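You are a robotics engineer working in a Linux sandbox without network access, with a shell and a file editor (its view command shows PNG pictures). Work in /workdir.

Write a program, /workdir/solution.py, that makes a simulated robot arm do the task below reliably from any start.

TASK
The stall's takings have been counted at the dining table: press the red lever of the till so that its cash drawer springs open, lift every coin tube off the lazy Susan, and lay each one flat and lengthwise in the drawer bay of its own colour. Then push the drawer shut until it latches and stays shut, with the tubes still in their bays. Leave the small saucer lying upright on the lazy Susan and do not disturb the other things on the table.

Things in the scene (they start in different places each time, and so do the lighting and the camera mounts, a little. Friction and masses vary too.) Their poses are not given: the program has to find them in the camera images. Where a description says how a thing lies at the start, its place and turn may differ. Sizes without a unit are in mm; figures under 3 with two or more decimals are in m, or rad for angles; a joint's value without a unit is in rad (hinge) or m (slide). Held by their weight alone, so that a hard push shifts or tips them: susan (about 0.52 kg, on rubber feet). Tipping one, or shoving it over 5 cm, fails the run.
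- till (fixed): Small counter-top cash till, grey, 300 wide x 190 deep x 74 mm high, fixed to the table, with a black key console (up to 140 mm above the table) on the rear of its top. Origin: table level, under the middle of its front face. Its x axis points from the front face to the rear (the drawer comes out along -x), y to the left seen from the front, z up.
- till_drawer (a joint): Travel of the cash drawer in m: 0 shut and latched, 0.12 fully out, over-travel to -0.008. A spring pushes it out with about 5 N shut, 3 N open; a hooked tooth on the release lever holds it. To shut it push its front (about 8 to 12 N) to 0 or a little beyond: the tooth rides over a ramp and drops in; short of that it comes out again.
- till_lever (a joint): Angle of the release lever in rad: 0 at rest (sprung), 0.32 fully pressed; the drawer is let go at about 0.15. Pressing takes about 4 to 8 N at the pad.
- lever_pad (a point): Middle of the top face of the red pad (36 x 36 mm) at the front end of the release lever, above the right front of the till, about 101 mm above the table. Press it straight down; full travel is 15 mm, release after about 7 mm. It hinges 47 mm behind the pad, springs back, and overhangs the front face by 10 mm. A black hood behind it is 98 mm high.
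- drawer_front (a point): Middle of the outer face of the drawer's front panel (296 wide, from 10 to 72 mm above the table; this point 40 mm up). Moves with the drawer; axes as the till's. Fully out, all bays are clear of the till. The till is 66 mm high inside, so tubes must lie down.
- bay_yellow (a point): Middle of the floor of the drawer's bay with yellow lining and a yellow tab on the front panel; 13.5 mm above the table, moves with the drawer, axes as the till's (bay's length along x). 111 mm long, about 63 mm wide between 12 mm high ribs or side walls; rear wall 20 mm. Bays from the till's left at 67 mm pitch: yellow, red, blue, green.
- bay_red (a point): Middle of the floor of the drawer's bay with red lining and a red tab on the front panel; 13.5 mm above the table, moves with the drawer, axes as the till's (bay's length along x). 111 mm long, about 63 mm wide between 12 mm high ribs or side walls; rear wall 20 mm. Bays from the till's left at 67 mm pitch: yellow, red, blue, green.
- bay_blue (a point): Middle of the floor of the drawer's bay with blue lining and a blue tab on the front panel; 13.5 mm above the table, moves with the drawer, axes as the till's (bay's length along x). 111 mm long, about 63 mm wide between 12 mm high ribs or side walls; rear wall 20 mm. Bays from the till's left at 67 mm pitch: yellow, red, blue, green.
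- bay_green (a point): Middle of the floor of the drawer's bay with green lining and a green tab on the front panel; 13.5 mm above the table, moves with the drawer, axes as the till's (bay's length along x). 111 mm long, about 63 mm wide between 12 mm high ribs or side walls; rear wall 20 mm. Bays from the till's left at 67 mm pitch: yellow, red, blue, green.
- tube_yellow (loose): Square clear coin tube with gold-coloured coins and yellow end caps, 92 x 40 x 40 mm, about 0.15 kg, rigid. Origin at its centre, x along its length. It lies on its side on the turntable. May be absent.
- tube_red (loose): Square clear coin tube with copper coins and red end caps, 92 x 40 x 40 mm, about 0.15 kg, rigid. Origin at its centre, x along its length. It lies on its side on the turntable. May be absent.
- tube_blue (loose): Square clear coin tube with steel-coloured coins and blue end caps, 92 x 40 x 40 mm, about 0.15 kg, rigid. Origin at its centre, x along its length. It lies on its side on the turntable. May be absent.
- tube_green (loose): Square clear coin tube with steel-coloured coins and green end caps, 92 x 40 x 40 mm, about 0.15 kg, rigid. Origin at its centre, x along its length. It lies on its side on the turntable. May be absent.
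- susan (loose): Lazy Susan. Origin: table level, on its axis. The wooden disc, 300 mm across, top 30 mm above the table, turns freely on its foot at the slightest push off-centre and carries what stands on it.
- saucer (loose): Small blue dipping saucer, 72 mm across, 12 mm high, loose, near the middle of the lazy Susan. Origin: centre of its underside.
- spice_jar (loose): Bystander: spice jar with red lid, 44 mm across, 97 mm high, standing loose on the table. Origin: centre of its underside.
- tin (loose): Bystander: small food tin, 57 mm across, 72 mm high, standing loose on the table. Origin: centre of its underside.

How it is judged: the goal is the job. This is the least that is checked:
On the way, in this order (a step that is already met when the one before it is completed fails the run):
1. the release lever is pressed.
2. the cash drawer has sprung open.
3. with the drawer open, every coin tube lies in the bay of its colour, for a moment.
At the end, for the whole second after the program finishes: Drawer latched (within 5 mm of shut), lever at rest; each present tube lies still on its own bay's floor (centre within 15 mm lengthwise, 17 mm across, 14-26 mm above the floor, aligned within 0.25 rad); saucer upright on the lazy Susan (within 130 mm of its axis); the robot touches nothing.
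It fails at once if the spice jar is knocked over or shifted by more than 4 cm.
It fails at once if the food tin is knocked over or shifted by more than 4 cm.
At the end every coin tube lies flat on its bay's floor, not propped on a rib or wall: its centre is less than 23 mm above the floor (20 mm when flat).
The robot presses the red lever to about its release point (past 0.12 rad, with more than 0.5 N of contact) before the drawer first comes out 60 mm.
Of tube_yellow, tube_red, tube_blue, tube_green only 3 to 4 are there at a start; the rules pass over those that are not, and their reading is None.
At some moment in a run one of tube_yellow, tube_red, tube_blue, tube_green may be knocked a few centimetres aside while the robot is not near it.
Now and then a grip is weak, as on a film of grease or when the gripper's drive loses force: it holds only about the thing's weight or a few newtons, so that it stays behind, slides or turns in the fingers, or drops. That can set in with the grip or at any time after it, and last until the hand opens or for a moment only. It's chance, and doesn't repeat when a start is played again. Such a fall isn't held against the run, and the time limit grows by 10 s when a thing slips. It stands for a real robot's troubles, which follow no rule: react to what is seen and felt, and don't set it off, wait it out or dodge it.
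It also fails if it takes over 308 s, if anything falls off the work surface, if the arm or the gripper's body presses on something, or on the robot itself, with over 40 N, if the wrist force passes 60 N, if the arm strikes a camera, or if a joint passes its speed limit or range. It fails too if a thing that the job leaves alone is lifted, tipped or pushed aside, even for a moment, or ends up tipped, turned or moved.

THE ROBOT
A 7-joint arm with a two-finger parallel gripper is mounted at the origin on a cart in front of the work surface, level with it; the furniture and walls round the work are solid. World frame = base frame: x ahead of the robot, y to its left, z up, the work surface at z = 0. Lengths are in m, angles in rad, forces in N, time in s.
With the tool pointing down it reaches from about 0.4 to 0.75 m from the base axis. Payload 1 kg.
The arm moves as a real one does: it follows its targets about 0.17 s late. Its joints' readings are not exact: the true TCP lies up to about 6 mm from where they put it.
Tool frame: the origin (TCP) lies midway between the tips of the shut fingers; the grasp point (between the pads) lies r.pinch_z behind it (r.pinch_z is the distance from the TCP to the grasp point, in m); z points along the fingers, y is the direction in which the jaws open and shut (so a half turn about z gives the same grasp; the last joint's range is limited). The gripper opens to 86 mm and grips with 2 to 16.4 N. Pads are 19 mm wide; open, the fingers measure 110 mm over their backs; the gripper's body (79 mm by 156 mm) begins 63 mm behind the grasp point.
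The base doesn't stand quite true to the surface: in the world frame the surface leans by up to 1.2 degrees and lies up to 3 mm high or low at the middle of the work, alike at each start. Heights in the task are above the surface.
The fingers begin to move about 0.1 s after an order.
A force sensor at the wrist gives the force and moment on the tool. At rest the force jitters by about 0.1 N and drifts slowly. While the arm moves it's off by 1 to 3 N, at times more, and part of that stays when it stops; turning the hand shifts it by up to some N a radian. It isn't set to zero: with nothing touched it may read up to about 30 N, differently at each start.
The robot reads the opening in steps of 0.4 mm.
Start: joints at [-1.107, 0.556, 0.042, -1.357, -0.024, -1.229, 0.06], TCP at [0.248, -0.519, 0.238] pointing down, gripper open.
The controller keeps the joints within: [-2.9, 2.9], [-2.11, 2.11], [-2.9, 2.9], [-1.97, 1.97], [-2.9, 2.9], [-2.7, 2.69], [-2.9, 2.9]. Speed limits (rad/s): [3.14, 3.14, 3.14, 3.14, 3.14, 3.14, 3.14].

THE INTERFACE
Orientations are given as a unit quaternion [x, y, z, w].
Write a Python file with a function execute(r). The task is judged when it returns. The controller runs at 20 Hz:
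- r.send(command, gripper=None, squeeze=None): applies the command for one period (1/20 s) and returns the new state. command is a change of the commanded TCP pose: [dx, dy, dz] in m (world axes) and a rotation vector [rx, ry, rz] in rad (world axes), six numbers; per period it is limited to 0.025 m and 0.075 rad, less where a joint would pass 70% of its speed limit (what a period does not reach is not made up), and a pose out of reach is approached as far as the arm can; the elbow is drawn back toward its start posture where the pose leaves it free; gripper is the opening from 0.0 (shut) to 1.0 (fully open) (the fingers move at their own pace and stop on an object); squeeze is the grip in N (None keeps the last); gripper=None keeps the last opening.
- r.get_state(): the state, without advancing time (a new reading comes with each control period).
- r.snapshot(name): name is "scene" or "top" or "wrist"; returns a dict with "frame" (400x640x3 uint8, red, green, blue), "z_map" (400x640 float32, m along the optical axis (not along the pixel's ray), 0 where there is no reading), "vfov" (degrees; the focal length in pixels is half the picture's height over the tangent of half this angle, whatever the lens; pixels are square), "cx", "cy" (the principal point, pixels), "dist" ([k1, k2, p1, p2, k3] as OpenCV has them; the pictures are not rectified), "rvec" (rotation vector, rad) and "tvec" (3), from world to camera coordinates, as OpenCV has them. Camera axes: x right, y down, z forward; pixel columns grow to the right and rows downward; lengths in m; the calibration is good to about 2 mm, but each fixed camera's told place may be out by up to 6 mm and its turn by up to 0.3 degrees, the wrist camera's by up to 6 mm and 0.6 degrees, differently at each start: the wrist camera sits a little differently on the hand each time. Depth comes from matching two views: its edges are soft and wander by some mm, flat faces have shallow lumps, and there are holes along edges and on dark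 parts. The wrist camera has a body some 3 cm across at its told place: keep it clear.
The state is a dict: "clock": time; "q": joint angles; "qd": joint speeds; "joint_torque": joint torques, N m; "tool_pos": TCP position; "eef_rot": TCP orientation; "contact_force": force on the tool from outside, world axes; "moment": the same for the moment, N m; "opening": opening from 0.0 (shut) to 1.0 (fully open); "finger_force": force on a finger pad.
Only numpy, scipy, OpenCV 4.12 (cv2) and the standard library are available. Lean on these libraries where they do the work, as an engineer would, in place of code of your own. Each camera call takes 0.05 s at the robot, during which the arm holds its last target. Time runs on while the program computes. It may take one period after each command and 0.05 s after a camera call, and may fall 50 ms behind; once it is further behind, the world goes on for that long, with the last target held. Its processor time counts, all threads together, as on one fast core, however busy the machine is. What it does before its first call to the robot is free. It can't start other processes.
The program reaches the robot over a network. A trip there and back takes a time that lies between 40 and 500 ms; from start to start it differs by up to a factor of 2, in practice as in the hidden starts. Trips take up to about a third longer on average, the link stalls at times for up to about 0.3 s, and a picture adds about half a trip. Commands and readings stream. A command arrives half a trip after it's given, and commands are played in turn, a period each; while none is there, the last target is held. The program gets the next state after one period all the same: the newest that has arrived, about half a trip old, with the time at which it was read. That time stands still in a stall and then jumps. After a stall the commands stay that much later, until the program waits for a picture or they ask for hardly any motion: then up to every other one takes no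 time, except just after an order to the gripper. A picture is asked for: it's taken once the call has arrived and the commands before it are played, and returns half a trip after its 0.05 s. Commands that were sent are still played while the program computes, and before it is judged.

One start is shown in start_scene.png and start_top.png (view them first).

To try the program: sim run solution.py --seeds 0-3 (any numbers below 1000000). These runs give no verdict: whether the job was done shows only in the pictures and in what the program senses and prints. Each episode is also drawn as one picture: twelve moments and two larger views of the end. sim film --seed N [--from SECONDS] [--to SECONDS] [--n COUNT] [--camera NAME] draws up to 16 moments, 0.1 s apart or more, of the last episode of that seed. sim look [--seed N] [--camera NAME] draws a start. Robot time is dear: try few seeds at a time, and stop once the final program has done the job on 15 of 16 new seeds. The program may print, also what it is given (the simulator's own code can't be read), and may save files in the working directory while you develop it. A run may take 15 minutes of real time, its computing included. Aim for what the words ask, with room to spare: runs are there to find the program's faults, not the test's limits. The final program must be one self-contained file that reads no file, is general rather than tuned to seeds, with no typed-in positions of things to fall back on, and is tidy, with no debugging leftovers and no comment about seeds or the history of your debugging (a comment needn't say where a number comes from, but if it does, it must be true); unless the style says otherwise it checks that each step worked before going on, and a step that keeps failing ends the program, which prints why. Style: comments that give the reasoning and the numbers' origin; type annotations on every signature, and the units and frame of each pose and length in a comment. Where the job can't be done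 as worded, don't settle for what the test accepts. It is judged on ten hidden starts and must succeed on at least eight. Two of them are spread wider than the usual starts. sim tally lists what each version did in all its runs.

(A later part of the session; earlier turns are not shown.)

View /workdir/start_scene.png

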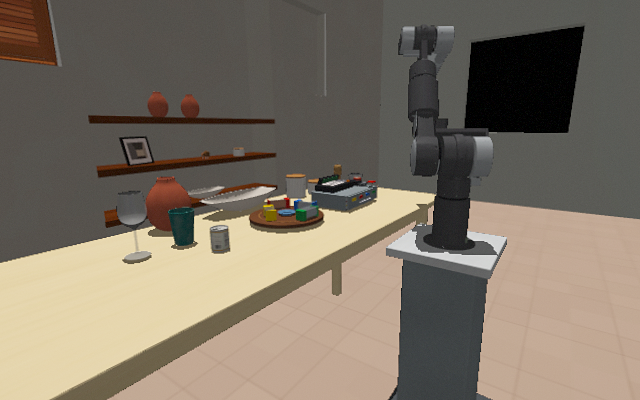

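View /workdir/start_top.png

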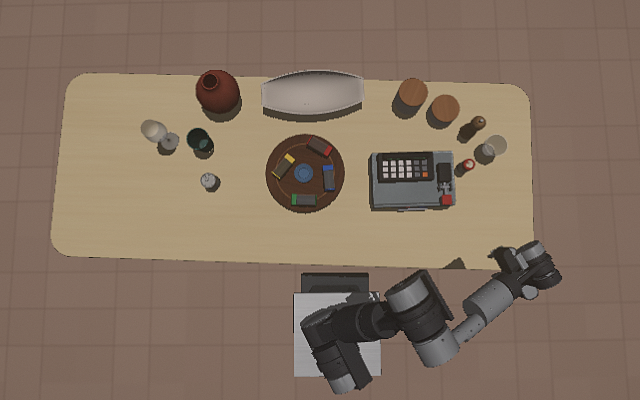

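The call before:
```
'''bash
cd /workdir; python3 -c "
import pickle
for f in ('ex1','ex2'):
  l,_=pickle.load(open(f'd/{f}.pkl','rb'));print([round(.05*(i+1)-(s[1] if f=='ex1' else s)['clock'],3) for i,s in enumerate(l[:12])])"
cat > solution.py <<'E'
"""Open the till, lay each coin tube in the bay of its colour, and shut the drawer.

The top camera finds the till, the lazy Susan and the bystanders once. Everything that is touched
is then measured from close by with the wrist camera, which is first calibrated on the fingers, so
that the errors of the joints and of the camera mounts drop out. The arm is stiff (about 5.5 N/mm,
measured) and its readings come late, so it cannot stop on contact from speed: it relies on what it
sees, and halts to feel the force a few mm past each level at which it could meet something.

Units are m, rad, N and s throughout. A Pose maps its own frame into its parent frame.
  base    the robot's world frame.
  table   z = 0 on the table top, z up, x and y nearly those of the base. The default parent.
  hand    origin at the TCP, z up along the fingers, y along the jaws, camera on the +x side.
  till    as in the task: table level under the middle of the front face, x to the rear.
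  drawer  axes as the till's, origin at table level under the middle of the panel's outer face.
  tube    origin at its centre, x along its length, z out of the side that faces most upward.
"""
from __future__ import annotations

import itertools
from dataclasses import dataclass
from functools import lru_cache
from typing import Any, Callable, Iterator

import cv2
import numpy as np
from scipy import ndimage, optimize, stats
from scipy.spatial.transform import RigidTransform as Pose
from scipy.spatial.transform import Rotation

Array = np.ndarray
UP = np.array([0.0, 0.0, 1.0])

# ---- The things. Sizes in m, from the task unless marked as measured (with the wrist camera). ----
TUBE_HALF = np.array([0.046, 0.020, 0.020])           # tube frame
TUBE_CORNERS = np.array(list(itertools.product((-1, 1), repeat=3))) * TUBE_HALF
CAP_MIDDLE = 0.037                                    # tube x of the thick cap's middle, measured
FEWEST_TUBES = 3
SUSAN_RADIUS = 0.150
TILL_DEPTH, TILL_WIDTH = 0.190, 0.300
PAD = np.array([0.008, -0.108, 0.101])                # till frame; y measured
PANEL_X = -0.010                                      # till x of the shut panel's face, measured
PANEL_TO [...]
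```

```text
[-0.492, -0.5, -0.492, -0.492, -0.467, -0.492, -0.492, -0.492, -0.492, -0.492, -0.483, -0.492]
[0.042, 0.042, 0.05, 0.042, 0.033, 0.05, 0.083, 0.042, 0.05, 0.05, -0.167, -0.167]
[-0.0026 -0.0023  0.0026] [-0.     -0.0056  0.0022] [0.4514 0.2906 0.    ] [-0.1745  0.      0.    ] [ 0.63 -0.09  0.  ] 3010 632 0.456981897354126
Traceback (most recent call last):
  File "/workdir/off.py", line 13, in <module>
    a.r.d=d;t=time.time();v=a.look();t1=time.time();T=find_tubes(v,list(BAY_Y),site.is_fixture);t2=time.time()
                                                      ~~~~~~~~~~^^^^^^^^^^^^^^^^^^^^^^^^^^^^^^^
  File "/workdir/solution.py", line 404, in find_tubes
    surface, paint = draw_plane(view, plane, colour)
                     ~~~~~~~~~~^^^^^^^^^^^^^^^^^^^^^
  File "/workdir/solution.py", line 334, in draw_plane
    rows, columns, known = view.pixels_of(plane.apply(cells))
                           ~~~~~~~~~~~~~~^^^^^^^^^^^^^^^^^^^^
  File "/workdir/solution.py", line 275, in pixels_of
    pixels = cv2.projectPoints(self.camera.inv().apply(points), np.zeros(3), np.zeros(3), matrix,
             ~~~~~~~~~~~~~~~~~^^^^^^^^^^^^^^^^^^^^^^^^^^^^^^^^^^^^^^^^^^^^^^^^^^^^^^^^^^^^^^^^^^^
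cv2.error: OpenCV(4.12.0) /io/opencv/modules/calib3d/src/calibration_base.cpp:1490: error: (-215:Assertion failed) npoints >= 0 && (depth == CV_32F || depth == CV_64F) in function 'projectPoints'
```

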